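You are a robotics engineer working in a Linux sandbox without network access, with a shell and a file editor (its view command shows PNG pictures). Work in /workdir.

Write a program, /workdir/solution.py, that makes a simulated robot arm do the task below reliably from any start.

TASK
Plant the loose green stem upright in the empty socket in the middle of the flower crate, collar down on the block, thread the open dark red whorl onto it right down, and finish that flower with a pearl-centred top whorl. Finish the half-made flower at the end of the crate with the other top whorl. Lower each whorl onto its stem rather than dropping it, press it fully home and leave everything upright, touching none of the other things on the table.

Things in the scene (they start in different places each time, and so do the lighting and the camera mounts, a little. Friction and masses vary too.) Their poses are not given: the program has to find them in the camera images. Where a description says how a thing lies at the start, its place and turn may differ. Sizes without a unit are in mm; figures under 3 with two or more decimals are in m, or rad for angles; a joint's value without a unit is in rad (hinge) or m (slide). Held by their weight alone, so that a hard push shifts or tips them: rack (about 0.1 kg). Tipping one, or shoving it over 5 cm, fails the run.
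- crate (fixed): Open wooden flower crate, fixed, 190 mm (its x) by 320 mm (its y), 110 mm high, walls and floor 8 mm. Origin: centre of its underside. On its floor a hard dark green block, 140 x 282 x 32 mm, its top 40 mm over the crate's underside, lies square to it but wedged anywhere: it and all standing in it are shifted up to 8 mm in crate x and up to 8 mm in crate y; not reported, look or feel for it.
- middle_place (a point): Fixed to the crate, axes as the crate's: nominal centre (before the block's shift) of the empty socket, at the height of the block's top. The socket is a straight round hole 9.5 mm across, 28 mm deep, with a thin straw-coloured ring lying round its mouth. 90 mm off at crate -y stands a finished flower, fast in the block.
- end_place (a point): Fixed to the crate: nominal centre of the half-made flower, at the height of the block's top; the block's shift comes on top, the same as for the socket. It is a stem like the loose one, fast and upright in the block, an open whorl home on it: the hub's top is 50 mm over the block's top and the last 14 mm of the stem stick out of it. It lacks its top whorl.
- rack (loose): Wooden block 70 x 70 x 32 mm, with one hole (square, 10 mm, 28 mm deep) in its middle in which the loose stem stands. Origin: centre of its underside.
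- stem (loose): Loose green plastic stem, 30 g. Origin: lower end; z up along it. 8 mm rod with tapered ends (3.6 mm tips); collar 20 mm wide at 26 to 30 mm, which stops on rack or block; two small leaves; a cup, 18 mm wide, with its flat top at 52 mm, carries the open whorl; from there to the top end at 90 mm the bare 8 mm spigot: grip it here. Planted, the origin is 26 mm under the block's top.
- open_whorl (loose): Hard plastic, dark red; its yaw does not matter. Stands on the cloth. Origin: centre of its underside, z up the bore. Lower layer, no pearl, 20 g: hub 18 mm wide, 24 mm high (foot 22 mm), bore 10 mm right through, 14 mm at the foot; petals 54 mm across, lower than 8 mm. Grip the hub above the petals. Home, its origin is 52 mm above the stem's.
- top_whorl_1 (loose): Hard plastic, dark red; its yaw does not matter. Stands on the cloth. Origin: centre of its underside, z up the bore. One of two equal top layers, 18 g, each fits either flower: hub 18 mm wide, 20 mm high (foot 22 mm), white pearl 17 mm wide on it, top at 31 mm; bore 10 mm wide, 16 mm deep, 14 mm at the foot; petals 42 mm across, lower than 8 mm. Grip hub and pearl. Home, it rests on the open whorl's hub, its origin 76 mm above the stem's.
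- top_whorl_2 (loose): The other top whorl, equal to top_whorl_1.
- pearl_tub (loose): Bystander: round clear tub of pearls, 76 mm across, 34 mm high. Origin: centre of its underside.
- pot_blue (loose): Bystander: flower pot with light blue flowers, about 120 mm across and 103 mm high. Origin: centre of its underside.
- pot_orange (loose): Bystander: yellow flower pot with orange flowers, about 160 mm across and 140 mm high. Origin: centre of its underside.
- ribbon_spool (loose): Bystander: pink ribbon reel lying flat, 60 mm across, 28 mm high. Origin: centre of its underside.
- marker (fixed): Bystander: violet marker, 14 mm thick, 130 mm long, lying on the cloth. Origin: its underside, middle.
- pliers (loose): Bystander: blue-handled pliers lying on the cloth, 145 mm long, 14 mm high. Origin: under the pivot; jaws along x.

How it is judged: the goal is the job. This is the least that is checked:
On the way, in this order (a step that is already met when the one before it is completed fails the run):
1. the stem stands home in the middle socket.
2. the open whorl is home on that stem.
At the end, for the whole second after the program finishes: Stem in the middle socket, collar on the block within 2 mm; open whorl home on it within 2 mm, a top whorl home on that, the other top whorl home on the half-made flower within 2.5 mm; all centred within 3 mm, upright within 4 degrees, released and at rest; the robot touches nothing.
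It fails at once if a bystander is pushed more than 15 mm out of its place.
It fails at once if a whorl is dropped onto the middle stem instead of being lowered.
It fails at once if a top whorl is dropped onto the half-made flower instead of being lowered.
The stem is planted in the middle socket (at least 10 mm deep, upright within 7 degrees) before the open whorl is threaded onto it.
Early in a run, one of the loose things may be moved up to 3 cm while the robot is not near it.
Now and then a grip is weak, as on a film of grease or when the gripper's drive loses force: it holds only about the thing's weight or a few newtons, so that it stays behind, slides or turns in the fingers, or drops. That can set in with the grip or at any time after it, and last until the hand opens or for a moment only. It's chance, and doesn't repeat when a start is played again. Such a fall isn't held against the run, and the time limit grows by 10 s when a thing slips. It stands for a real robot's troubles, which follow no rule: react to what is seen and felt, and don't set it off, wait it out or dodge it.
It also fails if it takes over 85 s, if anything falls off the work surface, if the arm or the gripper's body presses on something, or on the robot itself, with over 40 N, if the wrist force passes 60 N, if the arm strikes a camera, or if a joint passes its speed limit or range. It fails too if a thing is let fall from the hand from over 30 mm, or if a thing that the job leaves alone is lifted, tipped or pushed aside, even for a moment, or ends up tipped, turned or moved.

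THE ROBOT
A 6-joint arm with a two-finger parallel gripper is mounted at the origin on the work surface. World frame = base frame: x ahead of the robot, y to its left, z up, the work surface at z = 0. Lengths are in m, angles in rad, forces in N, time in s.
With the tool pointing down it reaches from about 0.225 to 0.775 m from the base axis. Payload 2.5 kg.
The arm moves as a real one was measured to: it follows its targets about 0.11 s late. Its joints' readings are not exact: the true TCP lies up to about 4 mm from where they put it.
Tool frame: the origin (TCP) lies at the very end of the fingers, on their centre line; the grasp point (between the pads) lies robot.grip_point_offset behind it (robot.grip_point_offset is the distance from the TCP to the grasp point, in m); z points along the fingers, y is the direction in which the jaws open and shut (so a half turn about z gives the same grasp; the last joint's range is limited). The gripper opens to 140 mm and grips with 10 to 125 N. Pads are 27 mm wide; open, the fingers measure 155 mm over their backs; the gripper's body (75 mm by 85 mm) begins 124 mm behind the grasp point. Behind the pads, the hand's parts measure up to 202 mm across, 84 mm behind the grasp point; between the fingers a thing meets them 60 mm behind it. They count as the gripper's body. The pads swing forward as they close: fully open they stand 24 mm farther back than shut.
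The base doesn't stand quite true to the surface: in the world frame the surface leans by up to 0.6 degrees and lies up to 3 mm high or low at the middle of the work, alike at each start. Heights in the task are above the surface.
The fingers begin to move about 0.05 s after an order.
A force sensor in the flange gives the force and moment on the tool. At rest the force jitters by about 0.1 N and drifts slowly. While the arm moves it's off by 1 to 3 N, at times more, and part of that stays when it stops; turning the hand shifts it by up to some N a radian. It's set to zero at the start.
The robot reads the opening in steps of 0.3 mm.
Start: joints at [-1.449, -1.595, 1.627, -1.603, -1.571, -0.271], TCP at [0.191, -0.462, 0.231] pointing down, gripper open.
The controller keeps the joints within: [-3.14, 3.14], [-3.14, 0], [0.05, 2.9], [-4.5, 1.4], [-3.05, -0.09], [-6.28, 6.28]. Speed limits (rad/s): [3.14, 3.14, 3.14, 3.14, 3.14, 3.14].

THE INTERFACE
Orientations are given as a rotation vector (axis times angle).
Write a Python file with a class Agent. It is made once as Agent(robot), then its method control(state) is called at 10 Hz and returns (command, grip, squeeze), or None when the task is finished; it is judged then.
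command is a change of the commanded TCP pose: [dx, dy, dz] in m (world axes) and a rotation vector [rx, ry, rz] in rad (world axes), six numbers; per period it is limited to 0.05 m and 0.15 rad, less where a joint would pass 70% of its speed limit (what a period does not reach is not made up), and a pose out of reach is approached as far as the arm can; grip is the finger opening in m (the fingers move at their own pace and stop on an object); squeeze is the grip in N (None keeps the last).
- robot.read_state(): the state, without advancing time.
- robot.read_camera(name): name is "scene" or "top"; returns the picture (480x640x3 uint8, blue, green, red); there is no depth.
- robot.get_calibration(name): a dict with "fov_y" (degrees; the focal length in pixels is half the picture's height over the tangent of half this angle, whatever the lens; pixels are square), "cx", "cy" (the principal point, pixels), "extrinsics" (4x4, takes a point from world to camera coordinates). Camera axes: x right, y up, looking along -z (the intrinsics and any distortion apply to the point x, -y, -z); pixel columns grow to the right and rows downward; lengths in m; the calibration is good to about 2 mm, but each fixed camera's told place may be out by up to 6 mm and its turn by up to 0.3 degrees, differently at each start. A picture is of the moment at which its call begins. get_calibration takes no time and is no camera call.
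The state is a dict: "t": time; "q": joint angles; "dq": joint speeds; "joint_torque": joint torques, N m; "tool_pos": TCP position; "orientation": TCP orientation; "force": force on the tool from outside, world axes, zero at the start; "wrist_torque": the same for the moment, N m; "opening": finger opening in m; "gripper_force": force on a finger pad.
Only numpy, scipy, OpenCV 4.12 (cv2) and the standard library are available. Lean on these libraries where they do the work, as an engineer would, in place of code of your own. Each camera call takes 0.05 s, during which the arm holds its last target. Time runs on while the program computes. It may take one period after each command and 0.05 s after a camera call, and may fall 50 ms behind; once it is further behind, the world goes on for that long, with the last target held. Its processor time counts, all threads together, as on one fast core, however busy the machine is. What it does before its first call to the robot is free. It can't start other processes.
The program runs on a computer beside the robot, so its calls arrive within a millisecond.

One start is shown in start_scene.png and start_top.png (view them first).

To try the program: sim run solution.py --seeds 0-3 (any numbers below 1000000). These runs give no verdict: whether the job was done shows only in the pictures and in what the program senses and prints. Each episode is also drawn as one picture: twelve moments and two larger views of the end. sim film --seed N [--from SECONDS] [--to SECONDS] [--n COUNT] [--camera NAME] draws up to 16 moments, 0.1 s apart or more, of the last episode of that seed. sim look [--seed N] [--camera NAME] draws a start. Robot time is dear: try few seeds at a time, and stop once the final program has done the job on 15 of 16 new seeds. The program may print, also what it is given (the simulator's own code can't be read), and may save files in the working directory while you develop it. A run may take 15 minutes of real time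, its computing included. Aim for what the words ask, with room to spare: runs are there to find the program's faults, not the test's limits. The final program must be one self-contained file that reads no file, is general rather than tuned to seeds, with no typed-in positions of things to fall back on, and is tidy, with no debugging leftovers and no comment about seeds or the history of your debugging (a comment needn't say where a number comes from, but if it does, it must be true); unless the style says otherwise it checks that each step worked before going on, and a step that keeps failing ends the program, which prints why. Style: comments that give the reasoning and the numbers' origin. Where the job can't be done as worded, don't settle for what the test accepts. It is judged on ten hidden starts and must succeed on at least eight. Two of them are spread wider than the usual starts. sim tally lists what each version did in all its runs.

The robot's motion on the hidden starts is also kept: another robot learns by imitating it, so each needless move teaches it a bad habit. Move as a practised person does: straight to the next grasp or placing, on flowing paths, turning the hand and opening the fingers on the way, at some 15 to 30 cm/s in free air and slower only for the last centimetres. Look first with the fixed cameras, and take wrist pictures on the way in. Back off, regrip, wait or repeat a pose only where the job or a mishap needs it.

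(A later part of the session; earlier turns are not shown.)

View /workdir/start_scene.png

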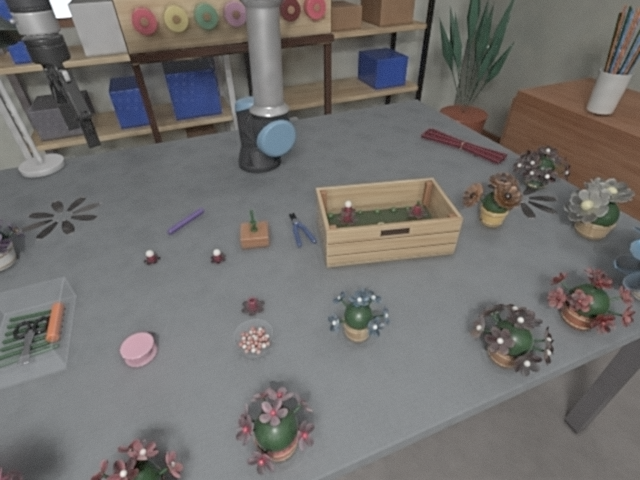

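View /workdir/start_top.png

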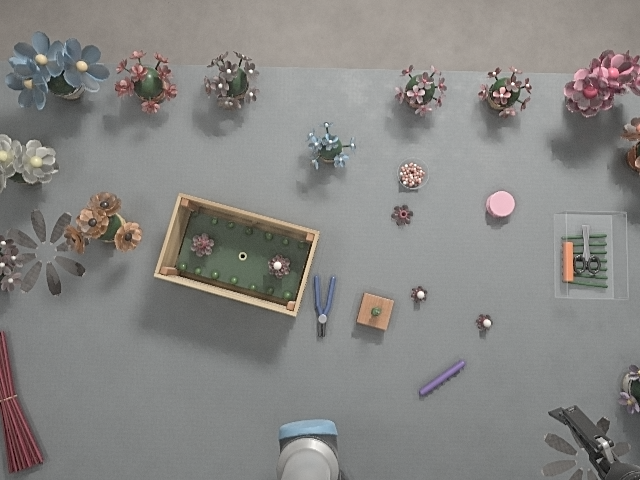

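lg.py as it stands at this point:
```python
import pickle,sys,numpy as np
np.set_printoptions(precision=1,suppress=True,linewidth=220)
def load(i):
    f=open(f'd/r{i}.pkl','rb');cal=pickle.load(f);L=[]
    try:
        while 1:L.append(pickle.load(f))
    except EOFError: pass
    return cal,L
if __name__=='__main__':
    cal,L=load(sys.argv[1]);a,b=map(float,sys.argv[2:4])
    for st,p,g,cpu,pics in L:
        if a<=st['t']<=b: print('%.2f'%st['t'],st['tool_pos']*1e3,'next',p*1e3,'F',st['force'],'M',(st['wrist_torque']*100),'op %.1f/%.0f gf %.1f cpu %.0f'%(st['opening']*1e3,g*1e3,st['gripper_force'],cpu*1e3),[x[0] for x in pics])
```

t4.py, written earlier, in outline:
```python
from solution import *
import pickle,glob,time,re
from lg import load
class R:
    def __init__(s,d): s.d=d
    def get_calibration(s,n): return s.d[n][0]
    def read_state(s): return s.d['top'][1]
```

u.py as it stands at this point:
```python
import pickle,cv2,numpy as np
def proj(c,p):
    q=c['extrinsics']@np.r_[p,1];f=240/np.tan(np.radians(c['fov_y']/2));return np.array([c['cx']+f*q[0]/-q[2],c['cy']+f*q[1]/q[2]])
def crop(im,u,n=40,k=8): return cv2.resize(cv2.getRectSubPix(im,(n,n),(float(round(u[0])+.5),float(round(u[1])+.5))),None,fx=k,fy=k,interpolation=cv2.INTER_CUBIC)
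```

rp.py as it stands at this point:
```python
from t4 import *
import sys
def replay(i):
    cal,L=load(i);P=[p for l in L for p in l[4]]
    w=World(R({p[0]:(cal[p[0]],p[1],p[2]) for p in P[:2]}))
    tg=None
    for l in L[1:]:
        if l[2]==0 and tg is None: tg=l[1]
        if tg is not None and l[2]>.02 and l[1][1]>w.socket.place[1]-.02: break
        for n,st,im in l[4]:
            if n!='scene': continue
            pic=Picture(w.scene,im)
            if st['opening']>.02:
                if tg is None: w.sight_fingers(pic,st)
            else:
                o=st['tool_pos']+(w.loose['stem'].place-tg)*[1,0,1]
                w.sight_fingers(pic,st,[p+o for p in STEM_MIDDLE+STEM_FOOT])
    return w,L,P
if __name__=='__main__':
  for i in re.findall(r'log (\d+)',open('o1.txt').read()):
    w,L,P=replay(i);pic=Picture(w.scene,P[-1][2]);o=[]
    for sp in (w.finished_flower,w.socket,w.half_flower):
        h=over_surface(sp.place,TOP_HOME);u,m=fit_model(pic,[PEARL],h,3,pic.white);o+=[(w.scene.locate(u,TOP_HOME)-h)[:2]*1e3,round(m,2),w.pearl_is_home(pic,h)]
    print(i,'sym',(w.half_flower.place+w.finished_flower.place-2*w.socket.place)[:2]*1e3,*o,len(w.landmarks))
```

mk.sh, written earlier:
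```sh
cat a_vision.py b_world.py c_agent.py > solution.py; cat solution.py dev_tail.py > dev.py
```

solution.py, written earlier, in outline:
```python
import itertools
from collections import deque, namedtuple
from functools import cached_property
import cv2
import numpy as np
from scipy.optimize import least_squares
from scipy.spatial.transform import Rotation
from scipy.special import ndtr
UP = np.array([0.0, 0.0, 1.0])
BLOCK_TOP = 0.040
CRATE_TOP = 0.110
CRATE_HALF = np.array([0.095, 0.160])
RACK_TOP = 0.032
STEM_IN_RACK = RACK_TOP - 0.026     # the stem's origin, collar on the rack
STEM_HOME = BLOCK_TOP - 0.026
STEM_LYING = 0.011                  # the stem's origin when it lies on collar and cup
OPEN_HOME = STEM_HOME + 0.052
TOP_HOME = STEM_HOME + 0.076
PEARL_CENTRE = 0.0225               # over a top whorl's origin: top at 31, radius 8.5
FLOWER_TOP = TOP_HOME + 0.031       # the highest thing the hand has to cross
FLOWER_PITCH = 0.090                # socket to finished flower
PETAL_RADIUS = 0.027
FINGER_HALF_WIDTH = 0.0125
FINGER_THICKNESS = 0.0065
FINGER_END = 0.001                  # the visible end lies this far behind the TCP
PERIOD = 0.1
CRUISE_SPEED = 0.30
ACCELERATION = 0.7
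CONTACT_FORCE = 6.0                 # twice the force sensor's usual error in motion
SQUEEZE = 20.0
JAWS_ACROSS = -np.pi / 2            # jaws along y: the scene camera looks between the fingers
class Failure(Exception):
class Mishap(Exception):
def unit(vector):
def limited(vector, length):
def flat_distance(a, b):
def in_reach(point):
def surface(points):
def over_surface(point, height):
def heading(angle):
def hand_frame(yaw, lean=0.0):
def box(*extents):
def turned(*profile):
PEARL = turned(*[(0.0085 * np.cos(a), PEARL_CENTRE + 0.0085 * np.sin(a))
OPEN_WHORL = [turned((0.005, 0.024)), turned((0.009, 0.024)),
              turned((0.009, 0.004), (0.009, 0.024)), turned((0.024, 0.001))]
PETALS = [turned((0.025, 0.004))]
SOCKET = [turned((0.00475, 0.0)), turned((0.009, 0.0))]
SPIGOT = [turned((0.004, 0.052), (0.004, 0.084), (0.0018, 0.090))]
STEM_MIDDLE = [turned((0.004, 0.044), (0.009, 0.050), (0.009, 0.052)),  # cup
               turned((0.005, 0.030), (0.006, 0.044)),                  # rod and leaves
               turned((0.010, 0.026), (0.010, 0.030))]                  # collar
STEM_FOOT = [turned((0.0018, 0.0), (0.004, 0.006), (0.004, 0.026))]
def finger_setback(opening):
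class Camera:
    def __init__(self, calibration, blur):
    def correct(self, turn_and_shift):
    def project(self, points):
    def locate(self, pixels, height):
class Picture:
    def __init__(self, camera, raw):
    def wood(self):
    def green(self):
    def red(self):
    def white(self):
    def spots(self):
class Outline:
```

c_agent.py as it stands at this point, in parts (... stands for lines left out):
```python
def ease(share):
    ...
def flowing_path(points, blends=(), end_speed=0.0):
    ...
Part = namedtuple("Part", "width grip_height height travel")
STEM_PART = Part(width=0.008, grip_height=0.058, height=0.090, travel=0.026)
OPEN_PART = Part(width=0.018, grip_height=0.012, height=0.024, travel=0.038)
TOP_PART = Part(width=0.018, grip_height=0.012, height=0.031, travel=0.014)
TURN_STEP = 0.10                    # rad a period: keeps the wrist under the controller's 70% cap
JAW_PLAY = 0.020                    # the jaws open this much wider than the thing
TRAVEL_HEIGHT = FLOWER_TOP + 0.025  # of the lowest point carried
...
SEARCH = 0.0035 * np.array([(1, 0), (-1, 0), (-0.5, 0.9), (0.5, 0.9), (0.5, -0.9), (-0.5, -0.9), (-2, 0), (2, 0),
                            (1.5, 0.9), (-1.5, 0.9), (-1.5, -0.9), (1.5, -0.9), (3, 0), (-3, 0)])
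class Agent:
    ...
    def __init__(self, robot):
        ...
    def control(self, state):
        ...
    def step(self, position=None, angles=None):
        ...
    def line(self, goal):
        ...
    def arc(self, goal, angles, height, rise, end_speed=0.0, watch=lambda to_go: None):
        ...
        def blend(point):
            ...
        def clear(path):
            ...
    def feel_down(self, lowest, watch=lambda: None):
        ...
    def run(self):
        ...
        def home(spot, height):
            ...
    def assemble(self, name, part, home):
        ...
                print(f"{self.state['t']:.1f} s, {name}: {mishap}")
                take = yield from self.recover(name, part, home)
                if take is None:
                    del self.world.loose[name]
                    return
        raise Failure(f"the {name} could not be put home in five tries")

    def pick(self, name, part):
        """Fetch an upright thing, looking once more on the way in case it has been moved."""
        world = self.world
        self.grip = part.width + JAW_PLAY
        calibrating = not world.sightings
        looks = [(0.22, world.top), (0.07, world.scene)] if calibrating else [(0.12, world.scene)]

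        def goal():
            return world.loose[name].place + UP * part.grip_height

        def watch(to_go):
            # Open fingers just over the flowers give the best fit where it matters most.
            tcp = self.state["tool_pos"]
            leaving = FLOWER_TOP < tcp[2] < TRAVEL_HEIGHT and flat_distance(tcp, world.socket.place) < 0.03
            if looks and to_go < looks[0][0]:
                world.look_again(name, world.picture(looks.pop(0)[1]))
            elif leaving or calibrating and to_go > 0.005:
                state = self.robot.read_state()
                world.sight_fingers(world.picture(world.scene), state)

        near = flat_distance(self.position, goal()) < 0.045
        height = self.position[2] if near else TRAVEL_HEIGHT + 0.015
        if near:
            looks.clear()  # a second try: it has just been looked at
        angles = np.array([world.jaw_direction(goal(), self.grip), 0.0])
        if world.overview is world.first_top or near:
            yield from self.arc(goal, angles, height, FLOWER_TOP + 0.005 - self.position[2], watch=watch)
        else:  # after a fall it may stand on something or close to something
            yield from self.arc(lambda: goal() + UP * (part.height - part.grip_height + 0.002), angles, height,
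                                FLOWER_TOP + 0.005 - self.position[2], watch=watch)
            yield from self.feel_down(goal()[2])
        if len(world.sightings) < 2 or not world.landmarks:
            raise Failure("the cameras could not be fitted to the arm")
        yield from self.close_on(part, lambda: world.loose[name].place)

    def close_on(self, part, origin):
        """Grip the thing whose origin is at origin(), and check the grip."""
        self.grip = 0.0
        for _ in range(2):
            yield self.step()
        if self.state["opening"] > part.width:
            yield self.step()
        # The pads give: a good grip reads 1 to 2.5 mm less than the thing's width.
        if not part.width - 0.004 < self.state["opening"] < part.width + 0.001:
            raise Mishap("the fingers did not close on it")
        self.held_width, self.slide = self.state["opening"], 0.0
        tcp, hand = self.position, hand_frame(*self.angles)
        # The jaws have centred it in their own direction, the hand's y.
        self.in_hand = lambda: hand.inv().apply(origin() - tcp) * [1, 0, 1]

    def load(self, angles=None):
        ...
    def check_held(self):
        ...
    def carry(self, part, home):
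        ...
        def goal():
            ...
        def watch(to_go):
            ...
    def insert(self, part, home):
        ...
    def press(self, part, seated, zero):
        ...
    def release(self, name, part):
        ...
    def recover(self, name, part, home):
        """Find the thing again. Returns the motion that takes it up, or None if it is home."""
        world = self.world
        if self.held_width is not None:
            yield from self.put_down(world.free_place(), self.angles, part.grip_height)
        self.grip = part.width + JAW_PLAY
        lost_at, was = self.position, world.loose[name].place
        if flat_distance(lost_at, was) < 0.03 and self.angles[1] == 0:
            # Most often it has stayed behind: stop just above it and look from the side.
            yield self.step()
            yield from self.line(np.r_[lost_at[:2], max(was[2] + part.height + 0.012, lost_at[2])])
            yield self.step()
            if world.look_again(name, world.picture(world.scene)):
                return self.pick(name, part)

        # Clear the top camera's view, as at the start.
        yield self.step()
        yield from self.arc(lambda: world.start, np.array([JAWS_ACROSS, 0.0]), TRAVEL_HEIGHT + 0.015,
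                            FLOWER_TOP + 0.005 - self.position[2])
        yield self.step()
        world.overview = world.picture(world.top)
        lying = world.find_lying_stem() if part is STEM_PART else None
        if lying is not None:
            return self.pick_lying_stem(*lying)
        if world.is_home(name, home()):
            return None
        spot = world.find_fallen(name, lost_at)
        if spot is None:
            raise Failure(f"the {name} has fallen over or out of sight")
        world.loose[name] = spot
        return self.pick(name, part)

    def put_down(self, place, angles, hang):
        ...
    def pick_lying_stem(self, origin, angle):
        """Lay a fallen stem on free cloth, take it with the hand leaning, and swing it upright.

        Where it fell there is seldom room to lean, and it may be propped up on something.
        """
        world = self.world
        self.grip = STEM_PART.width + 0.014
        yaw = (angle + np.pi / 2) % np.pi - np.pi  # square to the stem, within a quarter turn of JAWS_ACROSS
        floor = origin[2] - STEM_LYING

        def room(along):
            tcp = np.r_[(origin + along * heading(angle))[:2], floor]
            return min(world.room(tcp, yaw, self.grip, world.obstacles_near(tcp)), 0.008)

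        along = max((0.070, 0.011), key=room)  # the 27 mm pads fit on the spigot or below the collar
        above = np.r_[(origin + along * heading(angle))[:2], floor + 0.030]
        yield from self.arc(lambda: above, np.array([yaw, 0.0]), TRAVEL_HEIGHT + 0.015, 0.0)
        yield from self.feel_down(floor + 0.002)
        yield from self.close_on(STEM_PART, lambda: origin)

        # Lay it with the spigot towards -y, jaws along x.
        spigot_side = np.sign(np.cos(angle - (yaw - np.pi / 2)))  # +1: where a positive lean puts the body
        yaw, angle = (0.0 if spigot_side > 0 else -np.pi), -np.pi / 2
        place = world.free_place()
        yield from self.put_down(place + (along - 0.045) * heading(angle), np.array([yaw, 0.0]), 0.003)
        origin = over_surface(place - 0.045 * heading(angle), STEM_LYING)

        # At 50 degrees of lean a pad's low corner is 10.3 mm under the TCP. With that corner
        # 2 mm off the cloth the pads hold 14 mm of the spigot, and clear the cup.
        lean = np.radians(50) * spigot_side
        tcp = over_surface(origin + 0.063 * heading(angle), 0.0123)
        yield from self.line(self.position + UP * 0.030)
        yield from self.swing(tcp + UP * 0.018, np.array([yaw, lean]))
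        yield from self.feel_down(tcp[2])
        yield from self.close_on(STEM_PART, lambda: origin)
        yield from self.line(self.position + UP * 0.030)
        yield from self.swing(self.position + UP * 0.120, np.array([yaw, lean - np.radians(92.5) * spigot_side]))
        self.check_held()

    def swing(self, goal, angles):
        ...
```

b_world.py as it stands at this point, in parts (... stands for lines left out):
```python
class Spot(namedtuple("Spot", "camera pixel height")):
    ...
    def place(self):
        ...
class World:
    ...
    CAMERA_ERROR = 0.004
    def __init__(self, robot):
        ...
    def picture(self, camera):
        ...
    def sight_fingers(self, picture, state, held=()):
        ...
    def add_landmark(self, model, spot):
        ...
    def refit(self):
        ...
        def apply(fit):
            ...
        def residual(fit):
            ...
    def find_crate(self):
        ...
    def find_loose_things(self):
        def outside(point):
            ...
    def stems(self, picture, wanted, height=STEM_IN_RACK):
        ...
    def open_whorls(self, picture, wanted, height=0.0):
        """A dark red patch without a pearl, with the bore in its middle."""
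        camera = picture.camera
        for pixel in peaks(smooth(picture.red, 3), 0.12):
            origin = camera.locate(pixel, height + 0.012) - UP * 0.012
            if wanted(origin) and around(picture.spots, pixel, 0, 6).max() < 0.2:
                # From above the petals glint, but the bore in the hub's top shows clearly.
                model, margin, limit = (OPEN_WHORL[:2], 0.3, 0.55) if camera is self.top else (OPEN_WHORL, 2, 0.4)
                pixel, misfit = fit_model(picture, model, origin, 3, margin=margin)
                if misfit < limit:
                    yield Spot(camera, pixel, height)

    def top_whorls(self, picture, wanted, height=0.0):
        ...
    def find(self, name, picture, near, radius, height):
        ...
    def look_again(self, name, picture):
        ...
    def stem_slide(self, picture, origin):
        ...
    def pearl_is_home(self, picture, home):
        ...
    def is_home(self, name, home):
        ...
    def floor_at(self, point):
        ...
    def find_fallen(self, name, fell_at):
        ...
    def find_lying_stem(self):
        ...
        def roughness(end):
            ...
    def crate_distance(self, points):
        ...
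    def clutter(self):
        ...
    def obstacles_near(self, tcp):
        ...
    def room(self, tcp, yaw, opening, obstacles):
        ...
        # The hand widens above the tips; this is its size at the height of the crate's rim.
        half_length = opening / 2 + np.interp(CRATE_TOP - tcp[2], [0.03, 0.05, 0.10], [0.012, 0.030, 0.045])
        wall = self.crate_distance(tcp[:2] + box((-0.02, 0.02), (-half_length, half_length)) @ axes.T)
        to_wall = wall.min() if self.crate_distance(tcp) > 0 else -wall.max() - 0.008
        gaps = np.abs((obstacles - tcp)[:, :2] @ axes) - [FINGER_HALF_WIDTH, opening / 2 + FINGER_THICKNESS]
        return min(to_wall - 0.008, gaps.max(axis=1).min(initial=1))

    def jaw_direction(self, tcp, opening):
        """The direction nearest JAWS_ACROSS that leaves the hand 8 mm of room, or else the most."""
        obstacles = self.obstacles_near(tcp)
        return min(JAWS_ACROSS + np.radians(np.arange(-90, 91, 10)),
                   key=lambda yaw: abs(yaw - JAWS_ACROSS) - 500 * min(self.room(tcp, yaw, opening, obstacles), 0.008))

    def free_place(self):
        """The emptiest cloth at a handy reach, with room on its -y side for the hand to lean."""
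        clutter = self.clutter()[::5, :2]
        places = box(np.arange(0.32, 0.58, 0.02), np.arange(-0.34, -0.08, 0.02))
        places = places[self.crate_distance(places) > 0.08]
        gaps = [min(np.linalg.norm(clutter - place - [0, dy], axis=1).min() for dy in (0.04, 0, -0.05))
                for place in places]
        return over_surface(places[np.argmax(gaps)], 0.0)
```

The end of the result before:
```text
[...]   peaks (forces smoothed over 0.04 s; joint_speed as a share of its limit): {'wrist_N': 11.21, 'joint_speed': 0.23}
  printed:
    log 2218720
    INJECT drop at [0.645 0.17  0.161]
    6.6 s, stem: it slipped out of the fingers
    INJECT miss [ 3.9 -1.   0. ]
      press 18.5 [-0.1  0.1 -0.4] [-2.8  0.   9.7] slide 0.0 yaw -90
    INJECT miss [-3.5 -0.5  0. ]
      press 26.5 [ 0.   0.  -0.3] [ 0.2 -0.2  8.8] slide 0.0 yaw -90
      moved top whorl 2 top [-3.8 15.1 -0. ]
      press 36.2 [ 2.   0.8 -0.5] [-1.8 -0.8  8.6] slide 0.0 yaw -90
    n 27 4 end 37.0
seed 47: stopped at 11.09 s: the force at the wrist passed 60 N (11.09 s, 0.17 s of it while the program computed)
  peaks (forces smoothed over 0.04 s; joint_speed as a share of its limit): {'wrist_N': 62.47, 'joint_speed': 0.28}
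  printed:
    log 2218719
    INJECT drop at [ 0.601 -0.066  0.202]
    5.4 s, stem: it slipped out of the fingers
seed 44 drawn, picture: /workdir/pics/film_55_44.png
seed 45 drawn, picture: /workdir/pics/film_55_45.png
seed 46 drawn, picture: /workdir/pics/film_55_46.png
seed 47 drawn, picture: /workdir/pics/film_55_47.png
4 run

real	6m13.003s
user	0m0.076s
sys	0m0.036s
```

```bash
cd /workdir; python3 lg.py 2218719 9.5 12 | cut -c1-150; python3 lg.py 2218725 11 14.2 | cut -c1-150;python3 lg.py 2218722 37.5 39.5 | cut -c1-150; python3 - <<'E'
from t4 import *
from u import crop
T=[]
for i,ts in(('2218719',[6]),('2218725',[6,15,24,33])):
    cal,L=load(i);P=[p for l in L for p in l[4]]
    w=World(R({p[0]:(cal[p[0]],p[1],p[2]) for p in P[:2]}))
    for t in ts:
        p=next(p for p in P if p[0]=='top' and p[1]['t']>t);w.overview=Picture(w.top,p[2]);o,a=w.find_lying_stem();u=w.top.project(o+.045*heading(a))
        c=crop(p[2],u,100,4)
        for k in(0,.07):cv2.circle(c,tuple(((w.top.project(o+k*heading(a))-np.round(u)-.5+50)*4).astype(int)),3,(0,0,255) if k==0 else (255,0,0),-1)
        T.append(c);print(o*1e3,np.degrees(a))
cal,L=load('2218722');p=next(p for l in L for p in l[4] if p[1]['t']>38.2);T.append(crop(p[2],Camera(cal['scene'],1).project(p[1]['tool_pos']),100,4))
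cv2.imwrite('m.png',np.vstack([np.hstack(T[:3]),np.hstack(T[3:])]))
E
```

View /workdir/m.png

View /workdir/pics/film_55_45.png

```text
9.57 [ 331.8 -277.2  203.2] next [ 367.4 -229.4  195.9] F [ 2.2  0.6 -1.3] M [ 3.8 -7.4  5. ] op 22.0/22 gf 0.0 cpu 0 []
9.67 [ 349.7 -253.6  199.6] next [ 385.3 -205.8  192.3] F [ 1.7  2.  -0.3] M [ 5.2 -6.7  4.4] op 22.0/22 gf 0.0 cpu 1 []
9.77 [ 367.6 -230.1  196. ] next [ 403.1 -182.2  188.8] F [ 0.5 -0.5 -0.3] M [ 5.5 -4.   3.2] op 22.0/22 gf 0.0 cpu 1 []
9.87 [ 385.4 -206.5  192.4] next [ 421.  -158.6  185.2] F [ 2.1  0.9 -1.5] M [ 3.6 -5.4  4.6] op 22.0/22 gf 0.0 cpu 0 []
9.97 [ 403.3 -182.9  188.9] next [ 438.9 -134.9  181.6] F [ 1.   0.1 -1.2] M [ 5.  -5.4  4.3] op 22.0/22 gf 0.0 cpu 0 []
10.07 [ 421.1 -159.3  185.3] next [ 456.8 -111.3  178. ] F [ 0.9  1.2 -0.8] M [ 2.2 -5.2  4. ] op 22.0/22 gf 0.0 cpu 0 []
10.17 [ 439.  -135.7  181.7] next [474.6 -87.7 174.4] F [ 2.1  0.8 -0.6] M [ 3.8 -7.7  5.5] op 22.0/22 gf 0.0 cpu 1 []
10.27 [ 456.8 -112.1  178.2] next [492.5 -64.1 170.8] F [ 2.2  1.4 -0.7] M [ 5.  -5.   3.5] op 22.0/22 gf 0.0 cpu 0 []
10.37 [474.7 -88.5 174.6] next [509.6 -41.5 167.4] F [ 0.1  0.6 -1.3] M [ 4.5 -4.4  3.5] op 22.0/22 gf 0.0 cpu 0 []
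10.47 [492.4 -65.1 171.1] next [522.9 -24.  164.8] F [ 2.   0.6 -0.6] M [ 3.8 -7.8  5. ] op 22.0/22 gf 0.0 cpu 0 []
10.57 [508.8 -43.2 167.7] next [531.9 -12.  162.9] F [3.3 0.8 0.5] M [ 12.1 -10.8   3.9] op 22.0/22 gf 0.0 cpu 0 []
10.67 [521.8 -25.7 165. ] next [536.4  -6.  155.2] F [1.7 1.2 0.8] M [ 11.3 -12.3   4.8] op 22.0/22 gf 0.0 cpu 2 []
10.77 [530.9 -13.6 161.8] next [538.9  -2.8 138.5] F [2.1 1.5 1. ] M [ 15.8 -13.5   4.2] op 22.0/22 gf 0.0 cpu 0 []
10.87 [536.2  -6.9 153.4] next [540.5  -0.7 114.4] F [2.  2.3 1.6] M [  8.6 -13.5   5.6] op 22.0/22 gf 0.0 cpu 0 []
10.97 [539.1  -3.3 137.1] next [541.3   0.4  85.3] F [1.8 1.1 0.4] M [ 4.7 -8.9  4.5] op 22.0/22 gf 0.0 cpu 0 []
11.07 [540.9  -1.1 113.6] next [541.5   0.7  61.1] F [ 2.2  1.4 -0. ] M [ 5.3 -9.7  6. ] op 22.0/22 gf 0.0 cpu 0 []
11.05 [510.7  96.9 102.6] next [511.3  98.1  73.7] F [-3.6 -2.5  0.1] M [5.7 0.  8.4] op 22.0/22 gf 0.0 cpu 2 []
11.15 [511.1  97.9  85.6] next [511.3  98.1  70.2] F [-3.3 -3.4 -0.5] M [-0.2  2.5 10.4] op 22.0/22 gf 0.0 cpu 0 []
11.25 [511.   98.1  75.2] next [511.3  98.1  69. ] F [-2.6 -2.  -0.6] M [-2.2  2.7  9. ] op 22.0/22 gf 0.0 cpu 1 []
11.35 [511.2  98.1  70.9] next [511.3  98.1  67.8] F [-3.3 -2.4  0.1] M [-1.4  3.  11.2] op 22.0/22 gf 0.0 cpu 0 []
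11.45 [511.3  98.1  69.1] next [511.3  98.1  66.6] F [-3.  -1.8  0.9] M [-0.7  3.9  9.3] op 22.0/22 gf 0.0 cpu 0 []
11.55 [511.3  98.1  67.8] next [511.3  98.1  65.4] F [-2.2 -2.2  0.5] M [-1.1  3.4  8.6] op 22.0/22 gf 0.0 cpu 0 []
11.65 [511.3  98.1  66.6] next [511.3  98.1  64.2] F [-2.3 -2.7 -0.4] M [-1.7  2.1  9.1] op 22.0/22 gf 0.0 cpu 0 []
11.75 [511.3  98.1  65.4] next [511.3  98.1  63. ] F [-2.5 -2.   0.2] M [-1.9  1.6  6.7] op 22.0/22 gf 0.0 cpu 0 []
11.85 [511.3  98.1  64.2] next [511.3  98.1  61.8] F [-2.  -2.3  0.4] M [-1.2  2.5  8.3] op 22.0/22 gf 0.0 cpu 0 []
11.95 [511.3  98.1  63. ] next [511.3  98.1  60.6] F [-2.4 -2.6  0.6] M [-1.9  3.3  8.3] op 22.0/22 gf 0.0 cpu 0 []
12.05 [511.3  98.1  61.8] next [511.3  98.1  59.4] F [-2.5 -2.5  0.7] M [-0.6  2.7  9.8] op 22.0/22 gf 0.0 cpu 0 []
12.15 [511.3  98.1  60.6] next [511.3  98.1  58.2] F [-2.4 -3.2  0.6] M [-1.8  3.6  9.8] op 22.0/22 gf 0.0 cpu 0 []
12.25 [511.3  98.1  59.4] next [511.3  98.1  57. ] F [-2.7 -2.8  0.5] M [-1.4  2.1  9.6] op 22.0/22 gf 0.0 cpu 0 []
12.35 [511.3  98.1  58.2] next [511.3  98.1  55.8] F [-2.6 -2.8  0.2] M [-1.4  1.3  8.5] op 22.0/22 gf 0.0 cpu 0 []
12.45 [511.3  98.1  57. ] next [511.3  98.1  54.6] F [-2.7 -2.6 -0.2] M [-2.2  0.1  8.5] op 22.0/22 gf 0.0 cpu 0 []
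12.55 [511.3  98.1  55.8] next [511.3  98.1  53.4] F [-2.4 -2.8  0. ] M [-1.   1.   8.1] op 22.0/22 gf 0.0 cpu 0 []
12.65 [511.3  98.1  54.6] next [511.3  98.1  52.2] F [-2.1 -2.6  0.5] M [-1.1  3.5  9.5] op 22.0/22 gf 0.0 cpu 0 []
12.75 [511.3  98.1  53.4] next [511.3  98.1  51. ] F [-2.  -2.7  0.9] M [-0.8  3.2  9.1] op 22.0/22 gf 0.0 cpu 0 []
12.85 [511.3  98.1  52.2] next [511.3  98.1  49.8] F [-2.  -2.6  1.3] M [-0.4  4.8  8.3] op 22.0/22 gf 0.0 cpu 0 []
12.95 [511.3  98.1  51. ] next [511.3  98.1  48.6] F [-2.3 -2.7  0.7] M [-1.5  4.3  8.9] op 22.0/22 gf 0.0 cpu 0 []
13.05 [511.3  98.1  49.8] next [511.3  98.1  47.4] F [-2.4 -2.2  0.1] M [-0.8  3.7  7.9] op 22.0/22 gf 0.0 cpu 0 []
13.15 [511.3  98.1  48.6] next [511.3  98.1  46.2] F [-2.2 -2.4  0.9] M [-1.5  3.8  8.8] op 22.0/22 gf 0.0 cpu 0 []
13.25 [511.3  98.1  47.4] next [511.3  98.1  45. ] F [-2.2 -2.4  0.1] M [-1.7  2.3  7.9] op 22.0/22 gf 0.0 cpu 1 []
13.35 [511.3  98.1  46.2] next [511.3  98.1  43.8] F [-2.2 -2.6  0.5] M [-1.1  2.4  9.5] op 22.0/22 gf 0.0 cpu 0 []
13.45 [511.3  98.1  45. ] next [511.3  98.1  42.6] F [-2.3 -2.4  0.8] M [-1.3  3.4  8.7] op 22.0/22 gf 0.0 cpu 2 []
13.55 [511.3  98.1  43.8] next [511.3  98.1  42.2] F [-2.8 -2.4  0.7] M [-1.3  4.2  8. ] op 22.0/22 gf 0.0 cpu 1 []
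13.65 [511.3  98.1  42.8] next [511.3  98.1  42.2] F [-1.9 -2.6  0.2] M [-1.3  3.2  9.5] op 22.0/0 gf 0.0 cpu 1 []
13.75 [511.3  98.1  42.3] next [511.3  98.1  42.2] F [-2.7 -2.8  2.4] M [ 0.7 11.5 10.4] op 16.9/0 gf 19.4 cpu 0 []
13.85 [511.4  98.1  42.3] next [511.3  98.1  42.2] F [-3.1 -2.9  2.4] M [ 0.3 21.1 10.4] op 16.6/0 gf 19.4 cpu 1 []
13.95 [511.4  98.1  42.3] next [511.3  98.1  42.2] F [-3.1 -2.3  2.9] M [ 0.1 21.9 10.5] op 16.6/28 gf 19.4 cpu 2 []
14.05 [511.3  98.1  42.3] next [511.3  98.1  46. ] F [-2.5 -3.   0.5] M [-1.5  3.1  9.9] op 26.1/28 gf 0.0 cpu 0 []
14.15 [511.2  98.1  42.9] next [511.3  98.1  56.2] F [-2.2 -2.5 -0.6] M [-1.5  2.7  9.9] op 28.1/28 gf 0.0 cpu 0 []
37.52 [ 393.1 -395.9   17.2] next [ 393.1 -395.9   14.8] F [-1.6  1.1 -0.2] M [-2.2 -1.7  7.9] op 38.0/38 gf 0.0 cpu 0 []
37.62 [ 393.1 -395.9   16. ] next [ 393.1 -395.9   14. ] F [-1.7  0.8 -0.1] M [-1.5 -1.9  7.8] op 38.0/38 gf 0.0 cpu 1 []
37.72 [ 393.1 -395.9   14.8] next [ 393.1 -395.9   14. ] F [-1.3  0.8 -0.1] M [-1.6 -0.9  7.3] op 38.0/0 gf 0.0 cpu 1 []
37.82 [ 393.1 -395.8   14.1] next [ 393.1 -395.9   14. ] F [-1.7  1.  -0.2] M [-2.9 -1.3  8.6] op 28.1/0 gf 0.0 cpu 0 []
37.92 [ 393.1 -395.9   14. ] next [ 393.1 -395.9   17.5] F [-1.7  1.6  0.4] M [1.7 1.  8.9] op 15.6/0 gf 20.5 cpu 8 []
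38.02 [ 393.1 -395.8   14.6] next [ 393.1 -395.9   27.8] F [-2.2  1.1 -0.9] M [-3.  -0.   9.7] op 15.6/0 gf 20.4 cpu 2 []
38.12 [ 393.  -395.6   18.7] next [ 393.1 -395.9   27.8] F [-1.9  0.8 -1.7] M [-3.4 -0.4  7.9] op 16.6/38 gf 8.0 cpu 0 []
38.22 [ 393.2 -396.    25.9] next [ 393.1 -395.9   30.1] F [-1.8  2.2  1.2] M [-5.5 -1.5  9.8] op 26.8/38 gf 0.0 cpu 0 []
38.32 [ 393.2 -395.9   28.1] next [ 393.1 -395.9   35.7] F [-1.6  1.5 -0.1] M [-0.6 -1.5  7.6] op 38.0/38 gf 0.0 cpu 0 []
38.42 [ 393.1 -395.8   30.7] next [ 393.1 -395.9   38. ] F [-1.6  1.2 -1.1] M [-2.2 -0.1  8.6] op 38.0/38 gf 0.0 cpu 1 []
38.52 [ 393.1 -395.9   35.1] next [ 393.1 -395.9   38. ] F [-1.1  1.3 -0.3] M [-2.9 -0.9  7.4] op 38.0/38 gf 0.0 cpu 0 []
38.62 [ 393.2 -396.    37.5] next [ 393.1 -395.9   38. ] F [-1.7  1.4  0.6] M [-2.  -1.3  8. ] op 38.0/38 gf 0.0 cpu 83 ['scene']
38.77 [ 393.1 -395.9   38. ] next [ 393.1 -395.9   41.3] F [-1.6  1.1 -0.4] M [-3.1 -1.4  8.4] op 38.0/38 gf 0.0 cpu 2 []
38.87 [ 393.1 -395.8   38.6] next [ 393.1 -395.9   51.3] F [-1.6  1.  -0.2] M [-2.5 -0.7  7.5] op 38.0/38 gf 0.0 cpu 0 []
38.97 [ 393.  -395.7   42.5] next [ 393.1 -395.9   67.8] F [-2.2  1.9 -0. ] M [-1.5 -2.2  8.8] op 38.0/38 gf 0.0 cpu 2 []
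39.07 [ 393.  -395.7   52.4] next [ 393.1 -395.9   91.1] F [-1.2  1.5 -1.2] M [-1.4 -1.7  8.3] op 38.0/38 gf 0.0 cpu 0 []
39.17 [ 393.  -395.8   68.9] next [ 393.1 -395.9  119.7] F [-2.   1.7 -1.2] M [-2.9 -1.7  8.2] op 38.0/38 gf 0.0 cpu 0 []
39.27 [ 393.2 -396.    91.8] next [ 391.7 -396.3  148.9] F [-3.1  1.8  0.1] M [-1.7 -2.2 10.2] op 38.0/38 gf 0.0 cpu 2 []
39.37 [ 393.  -396.3  119.5] next [ 385.  -398.5  177.1] F [-2.4  1.   0.1] M [-0.  -4.4  8.3] op 38.0/38 gf 0.0 cpu 0 []
39.47 [ 390.9 -397.1  148.3] next [ 371.1 -403.1  201.2] F [-2.1  0.8  0.2] M [ 0.1 -8.6  8.9] op 38.0/38 gf 0.0 cpu 0 []
[604.  -22.4  11. ] 161.49723189530363
[510.9  82.6  51.2] 76.33091903499182
[513.6  82.7  51.2] 78.72343044947438
[515.8  82.5  51.2] 80.99851673045742
[518.1  82.2  51.2] 82.22752086329659
```

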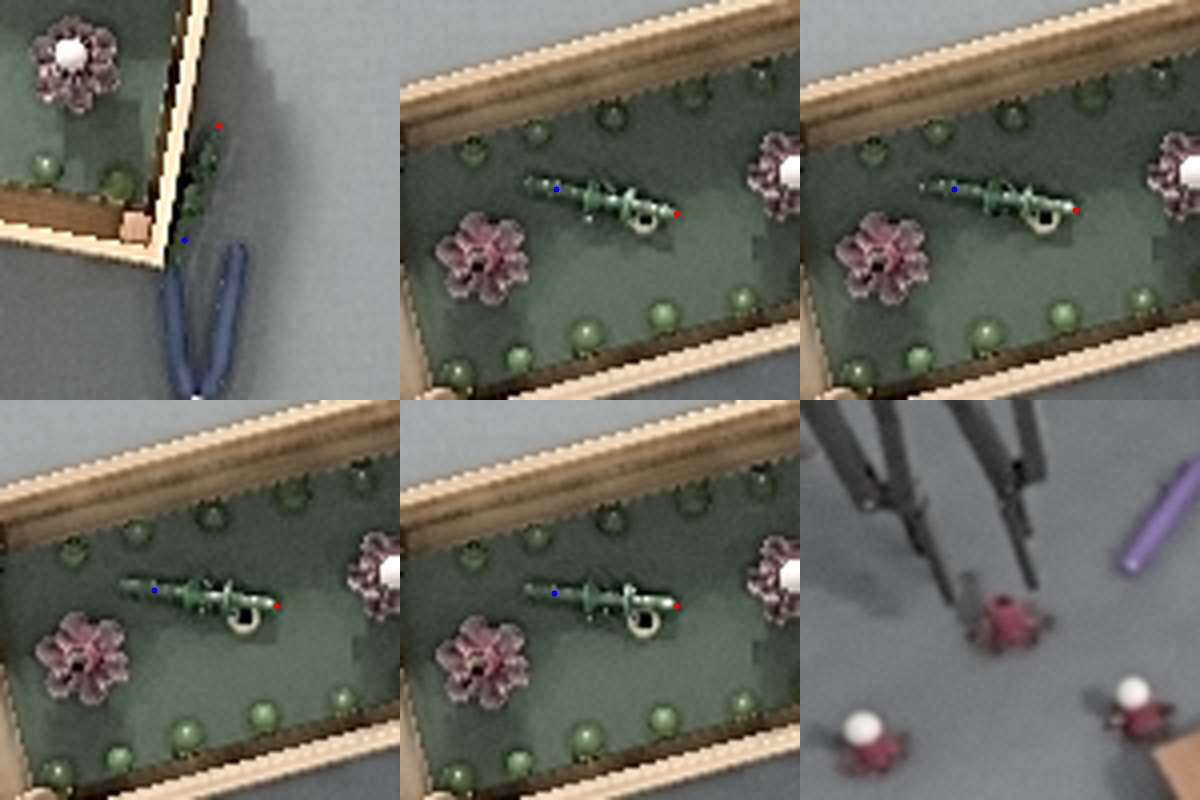

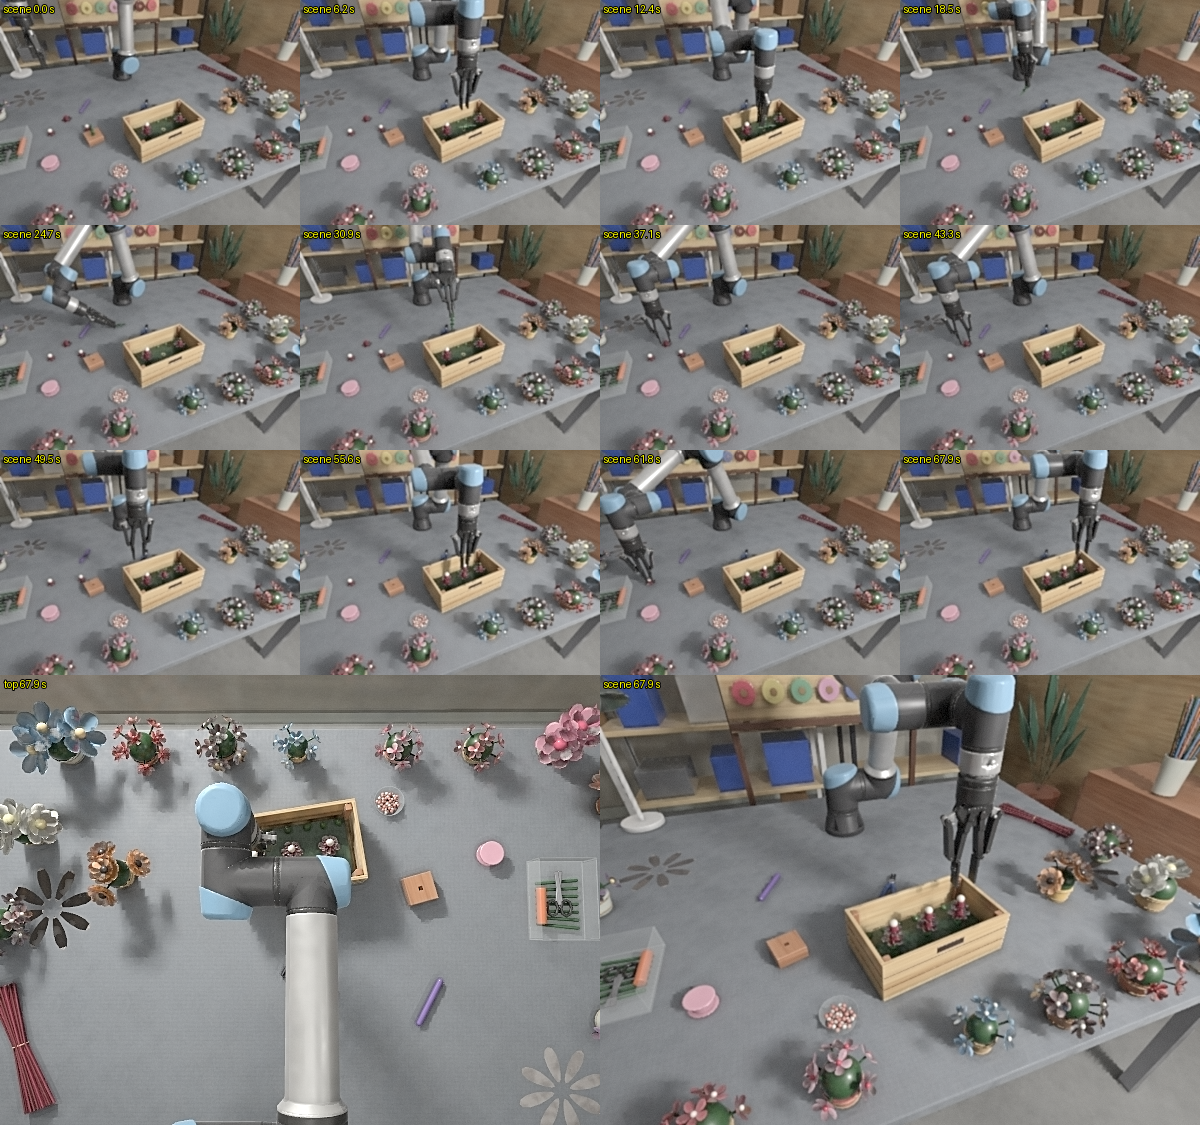

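```bash
cd /workdir; python3 - <<'E'
from rp import *
import solution
w,L,P=replay('2218722');p=next(p for p in P if p[1]['t']>38.2);pic=Picture(w.scene,p[2]);o=p[1]['tool_pos'];o=over_surface(o,0)
for u in peaks(smooth(pic.red,3),.05):
    q=w.scene.locate(u,.012)-UP*.012
    if flat_distance(q,o)<.04:
        v,m=fit_model(pic,OPEN_WHORL,q,3);print(smooth(pic.red,3)[u[1],u[0]],around(pic.spots,u,0,6).max(),m,(w.scene.locate(v,0)-o)*1e3,(q-o)*1e3)
E
python3 - <<'E'
s=open('/workdir/c_agent.py').read()
s=s.replace("def pick(self, name, part):","def pick(self, name, part, fallen=False):")
a=s.index("        near = flat_distance(self.position, goal()) < 0.045");b=s.index("        if len(world.sightings) < 2")
s=s[:a]+'''        yaw, room = world.jaw_direction(goal(), self.grip)
        angles, rise = np.array([yaw, 0.0]), FLOWER_TOP + 0.005 - self.position[2]
        if flat_distance(self.position, goal()) < 0.045 and abs(yaw - self.angles[0]) < 0.4:
            looks.clear()  # a second try: it has just been looked at, and the hand is over it
            yield from self.arc(goal, self.angles, self.position[2], 0.0)
        elif fallen or room < -0.008:  # it may stand on something, or against something
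            yield from self.reach_by_feel(goal(), yaw, part.height - part.grip_height + 0.002, room)
        else:
            yield from self.arc(goal, angles, TRAVEL_HEIGHT + 0.015, rise, watch=watch)
'''+s[b:]
s=s.replace('''    def close_on(self''','''    def reach_by_feel(self, tcp, yaw, clearance, room):
        """Go to tcp, creeping the last clearance metres, or all the way from the crate's rim if room is short."""
        above = np.r_[tcp[:2], tcp[2] + clearance if room > -0.008 else CRATE_TOP + 0.004]
        yield from self.arc(lambda: above, np.array([yaw, 0.0]), TRAVEL_HEIGHT + 0.015,
                            FLOWER_TOP + 0.005 - self.position[2])
        yield from self.feel_down(tcp[2])
        if self.position[2] > tcp[2] + 0.006:
            raise Failure("there is no room for the fingers beside the thing")

    def close_on(self''')
s=s.replace("""        world.loose[name] = spot
        return self.pick(name, part)""","""        world.loose[name] = spot
        return self.pick(name, part, fallen=True)""")
a=s.index("        def room(along):");b=s.index("        yield from self.close_on(STEM_PART, lambda: origin)")
s=s[:a]+'''        def grip_point(along):
            return np.r_[(origin + along * heading(angle))[:2], floor + 0.002]

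        def room(along):
            return min(world.room(grip_point(along), yaw, self.grip, world.obstacles_near(grip_point(along))), 0.008)

        along = max((0.074, 0.005), key=room)  # on the spigot or below the collar, the 27 mm pads 8 mm clear
        yield from self.reach_by_feel(grip_point(along), yaw, 0.022, room(along))
'''+s[b:]
s=s.replace("flat_distance(self.position, goal()) < 0.045 and abs","flat_distance(self.position, goal()) < 0.045 and abs")
open('/workdir/c_agent.py','w').write(s)
s=open('/workdir/b_world.py').read()
a=s.index("    def jaw_direction");b=s.index("    def free_place")
s=s[:a]+'''    def jaw_direction(self, tcp, opening):
        """The yaw nearest JAWS_ACROSS that leaves the hand 8 mm of room, or else the most; and that room."""
        obstacles = self.obstacles_near(tcp)
        options = [(yaw, min(self.room(tcp, yaw, opening, obstacles), 0.008))
                   for yaw in JAWS_ACROSS + np.radians(np.arange(-90, 91, 10))]
        # Each millimetre of room is worth half a radian of turning.
        return min(options, key=lambda option: abs(option[0] - JAWS_ACROSS) - 500 * option[1])

'''+s[b:]
s=s.replace("(OPEN_WHORL, 2, 0.4)","(OPEN_WHORL, 2, 0.55)").replace("""                model, margin, limit = (OPEN_WHORL[:2], 0.3, 0.55) if camera is self.top else (OPEN_WHORL, 2, 0.55)
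""","""                model, margin = (OPEN_WHORL[:2], 0.3) if camera is self.top else (OPEN_WHORL, 2)
""").replace("if misfit < limit:","if misfit < 0.55:")
open('/workdir/b_world.py','w').write(s)
E
sh mk.sh; sed -i 's/,.038))))/,.038)[0])));o.append(round(1e3*w.jaw_direction(p+UP*(.058 if n=="stem" else .012),.038)[1]))/' t4.py; python3 t4.py | head -24 | cut -c1-110
(cat dev.py; echo "DROP={OPEN_PART:(4,20)};MISS={STEM_PART:.005}"; cat inj_tail.py) > i1.py; (cat dev.py; echo "DROP={TOP_PART:(4,20)};MISS={STEM_PART:.0045}"; cat inj_tail.py) > i2.py; sim run i1.py --seeds 48-49 | tee o.txt;  sim run i2.py --seeds 50-51 | tee -a o.txt
```

```text
0.40797544 0.026082754 0.48088181036639127 [ 1.9 -1.5 -0. ] [ 6.4 -0.2 -0. ]
0.31 3 -90 8 [-1.4  0.2] -90 8 [ 0.7 -0. ] -90 8 [ 0.4 -0. ] -90 8 [-0.5 -0. ] True [ 56. -10.   0.]
0.18 4 -90 8 [-2.1 -0.5] -90 8 [ 0.2 -0.2] -90 8 [0.5 0.2] -90 8 [-0.2 -0.2] True [ 38.  -16.    0.1]
0.24 3 -90 8 [-2.8  1. ] -90 8 [2.2 0.3] -90 8 [ 0.3 -0.2] -90 8 [-0.1  0.2] True [ 56.  -34.    0.1]
0.18 4 -90 8 [-2.2 -0.2] -110 8 [0.6 0.3] -90 8 [ 0.5 -0.1] -90 8 [-0.3 -0. ] True [ 38.  -12.    0.1]
0.19 3 -90 8 [-4.8 -0. ] -90 8 [0.3 0.4] -90 8 [-0.3 -0. ] -90 8 [-0.  -0.1] True [ 54.  -34.    0.1]
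0.19 3 -90 8 [-1.   0.7] -90 8 [-0.6  0.2] -90 8 [ 0.8 -0.1] -90 8 [-0.3 -0.1] True [ 32.  -16.    0.2]
0.18 3 -90 8 [-1.1 -0.2] -90 8 [ 1.4 -0.8] -90 8 [0.3 0.1] -90 8 [-0.2 -0.1] True [ 34.  -18.    0.2]
0.2 4 -90 8 [-2.  -0.3] -90 8 [-0.9 -1.4] -90 8 [ 0.5 -0.2] -90 8 [0. 0.] True [ 34.  -16.    0.2]
0.21 3 -90 8 [-1.3 -0. ] -90 8 [ 2.4 -0.3] -90 8 [-0.5 -0. ] -90 8 [0.5 0.2] True [ 34.  -10.    0.2]
0.18 4 -90 8 [-3.2  0.7] -90 8 [ 1.7 -0.3] -90 8 [-0.  -0.1] -90 8 [-0.  -0.1] True [ 34.  -18.    0.2]
0.2 4 -90 8 [-4.9 -0.2] -90 8 [ 1.2 -1.1] -90 8 [ 0.4 -0. ] -90 8 [-0.5 -0.2] True [ 32.  -16.    0.2]
0.22 4 -90 8 [-1.7  0. ] -90 8 [ 1.9 -1. ] -90 8 [ 0.3 -0.1] -90 8 [-0.1 -0.1] True [ 46.  -22.    0.1]
0.22 4 -90 8 [-1.5 -0.9] -90 8 [ 0.8 -1.1] -90 8 [-0.1  0.1] -90 8 [ 0.1 -0.3] True [ 34.  -16.    0.2]
0.18 4 -90 8 [-0.5  1.5] -90 8 [ 2.3 -0.8] -30 8 [0.1 0.3] -90 8 [ 0.1 -0.4] True [ 32.  -12.    0.2]
0.18 4 -90 8 [-2.8  0.3] -90 8 [0.3 0.4] -90 8 [0.3 0.1] -90 8 [-0.2 -0.1] True [ 32.  -12.    0.2]
0.26 3 -90 8 [-3.6  0.2] -90 8 [ 1.2 -1.7] -90 8 [ 0.1 -0.2] -90 8 [-0.3  0.1] True [ 32.  -14.    0.2]
0.15 3 -90 8 [-4.5 -2.3] -90 8 [ 0.7 -0.7] -90 8 [0.3 0. ] -90 8 [-0.4 -0.2] True [ 34.  -16.    0.2]
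0.2 3 -90 8 [0.  0.5] -120 8 [ 0.3 -1.1] -90 8 [-0.  -0.4] -90 8 [0.1 0.3] True [ 48.  -26.    0.1]
0.18 4 -90 8 [-3.5 -0.1] -90 8 [1.2 0.5] -90 8 [-0.4  0. ] -90 8 [ 0.5 -0.3] True [ 34.  -16.    0.2]
0.18 4 -90 8 [-0.3 -0.3] -130 8 [ 0.7 -0.9] -90 8 [0.3 0.1] -90 8 [-0.  -0.1] True [ 32.  -10.    0.2]
0.22 3 -90 8 [-1.3 -0.1] -100 8 [ 0.3 -0.7] -90 8 [0.7 0.2] -90 8 [-0.3 -0.2] True [ 56.  -30.    0.1]
0.23 3 -90 8 [-1.8  0.8] -90 8 [-0.1 -1.1] -90 8 [-0.3 -0.1] -90 8 [0.3 0.1] True [ 32.  -12.    0.2]
0.28 4 -90 8 [-3.9 -0.5] -90 8 [ 1.1 -1.7] -90 8 [ 0.1 -0. ] -90 8 [-0.1 -0.3] True [ 32.  -16.    0.2]
0.19 4 -90 8 [-3.9 -0.6] -90 8 [1.  0.1] -90 8 [ 0.3 -0. ] -90 8 [-0.1 -0. ] True [ 44.  -24.    0.1]
seed 48: ran (31.0 s)
  peaks (forces smoothed over 0.04 s; joint_speed as a share of its limit): {'wrist_N': 18.26, 'joint_speed': 0.23}
  printed:
    log 2223245
      moved stem scene [-29.8   4.6   0.1]
    3.5 s, stem: the fingers did not close on it
      moved stem scene [22.4 -3.5 -0.1]
    INJECT miss [-0.7  5.   0. ]
      press 9.3 [-0.4  0.1 24.9] [-0.7  0.4 10. ] slide 0.0 yaw -90
      press 10.4 [-0.5  0.1 24.8] [-0.9  0.5 10.5] slide 0.0 yaw -90
      press 11.6 [-0.3  0.1 24.8] [-0.9  0.2 10.8] slide 0.0 yaw -90
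      press 12.7 [-0.5  0.1 24.8] [-1.2  0.1 10.6] slide 0.0 yaw -90
      press 13.8 [-0.4  0.1 24.8] [-1.3 -0.6 11. ] slide 0.0 yaw -90
      press 14.8 [-0.2  0.  24.9] [-1.4  0.3 11.2] slide 0.0 yaw -90
      press 15.9 [-0.3 -0.  24.8] [-1.6  0.6  9.9] slide 0.0 yaw -90
      press 17.1 [-0.5  0.1 24.8] [-1.3 -0.3 10.7] slide 0.0 yaw -90
      press 18.1 [-0.3 -0.  24.8] [-1.1  0.1 10. ] slide 0.0 yaw -90
      press 19.2 [-0.2 -0.  24.8] [-1.3  0.3 10.8] slide 0.0 yaw -90
      press 20.4 [-0.5  0.2 24.9] [-0.6 -0.2 10.3] slide 0.0 yaw -90
      press 22.1 [-1.5 -1.1 -0.6] [-4.  -1.5 12.7] slide 0.0 yaw -90
    INJECT drop at [ 0.426 -0.171  0.152]
    27.2 s, open whorl: it slipped out of the fingers
    Stopped: the open whorl has fallen over or out of sight
    n 27 3 end 29.6
seed 49: ran (39.58 s, 0.13 s of it while the program computed)
  peaks (forces smoothed over 0.04 s; joint_speed as a share of its limit): {'wrist_N': 17.86, 'joint_speed': 0.43}
  printed:
    log 2223223
    INJECT miss [-4.8 -1.2  0. ]
      press 8.1 [ 2.4 -0.4 -0.2] [-3.1 -0.1 17.3] slide 0.0 yaw -90
    INJECT drop at [ 0.491 -0.178  0.158]
    13.3 s, open whorl: it slipped out of the fingers
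      press 23.7 [-0.1  0.3 -0.5] [-3.5  0.9 11. ] slide 0.0 yaw -150
      moved top whorl 1 top [-18.1  -3.    0.1]
      press 30.9 [-0.  -0.1 -1.6] [-0.4 -0.1  7.7] slide 0.0 yaw -90
      press 37.4 [-0.2 -0.1 -3.4] [-3.7 -1.3 13.8] slide 0.0 yaw -90
    n 22 4 end 38.2
seed 48 drawn, picture: /workdir/pics/film_57_48.png
seed 49 drawn, picture: /workdir/pics/film_57_49.png
2 run
seed 50: ran (28.3 s)
  peaks (forces smoothed over 0.04 s; joint_speed as a share of its limit): {'wrist_N': 18.53, 'joint_speed': 0.25}
  printed:
    log 2225832
    INJECT miss [-4.1  1.9  0. ]
      press 7.4 [-0.2  0.1 25.7] [0.2 0.7 6.2] slide 0.0 yaw -90
      press 9.9 [ 0.2 -2.6  0. ] [-3.7 -1.2 14.7] slide 0.0 yaw -90
      moved open whorl top [-17.6  -0.5   0.1]
    13.4 s, open whorl: the grip went weak
      press 18.6 [-0.   0.   0.2] [-1.2 -0.8  8. ] slide 0.0 yaw -90
    INJECT drop at [ 0.454 -0.067  0.158]
    24.1 s, top whorl 1: it slipped out of the fingers
    Stopped: the top whorl 1 has fallen over or out of sight
    n 23 3 end 26.9
seed 51: ran (44.15 s)
  peaks (forces smoothed over 0.04 s; joint_speed as a share of its limit): {'wrist_N': 14.7, 'joint_speed': 0.22}
  printed:
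    log 2225832
    INJECT miss [ 1.9 -4.1  0. ]
      press 8.1 [-1.8  1.5 -0.5] [-4.   0.1 12.6] slide 0.0 yaw -90
      moved open whorl top [16.1 -0.4 -0.1]
      press 16.4 [ 0.  -0.  -0.3] [-2.  -1.  12.7] slide 0.0 yaw -90
    INJECT drop at [ 0.529 -0.176  0.157]
    21.9 s, top whorl 1: it slipped out of the fingers
    29.2 s, top whorl 1: the grip went weak
      press 33.4 [-0.  -0.1 -0.5] [-1.3 -1.   8.2] slide 0.0 yaw -90
    36.6 s, top whorl 2: the grip went weak
      press 42.0 [-0.1 -0.  -0.5] [-2.7 -1.5 11. ] slide 0.0 yaw -90
    n 29 3 end 42.8
seed 50 drawn, picture: /workdir/pics/film_59_50.png
seed 51 drawn, picture: /workdir/pics/film_59_51.png
2 run
```

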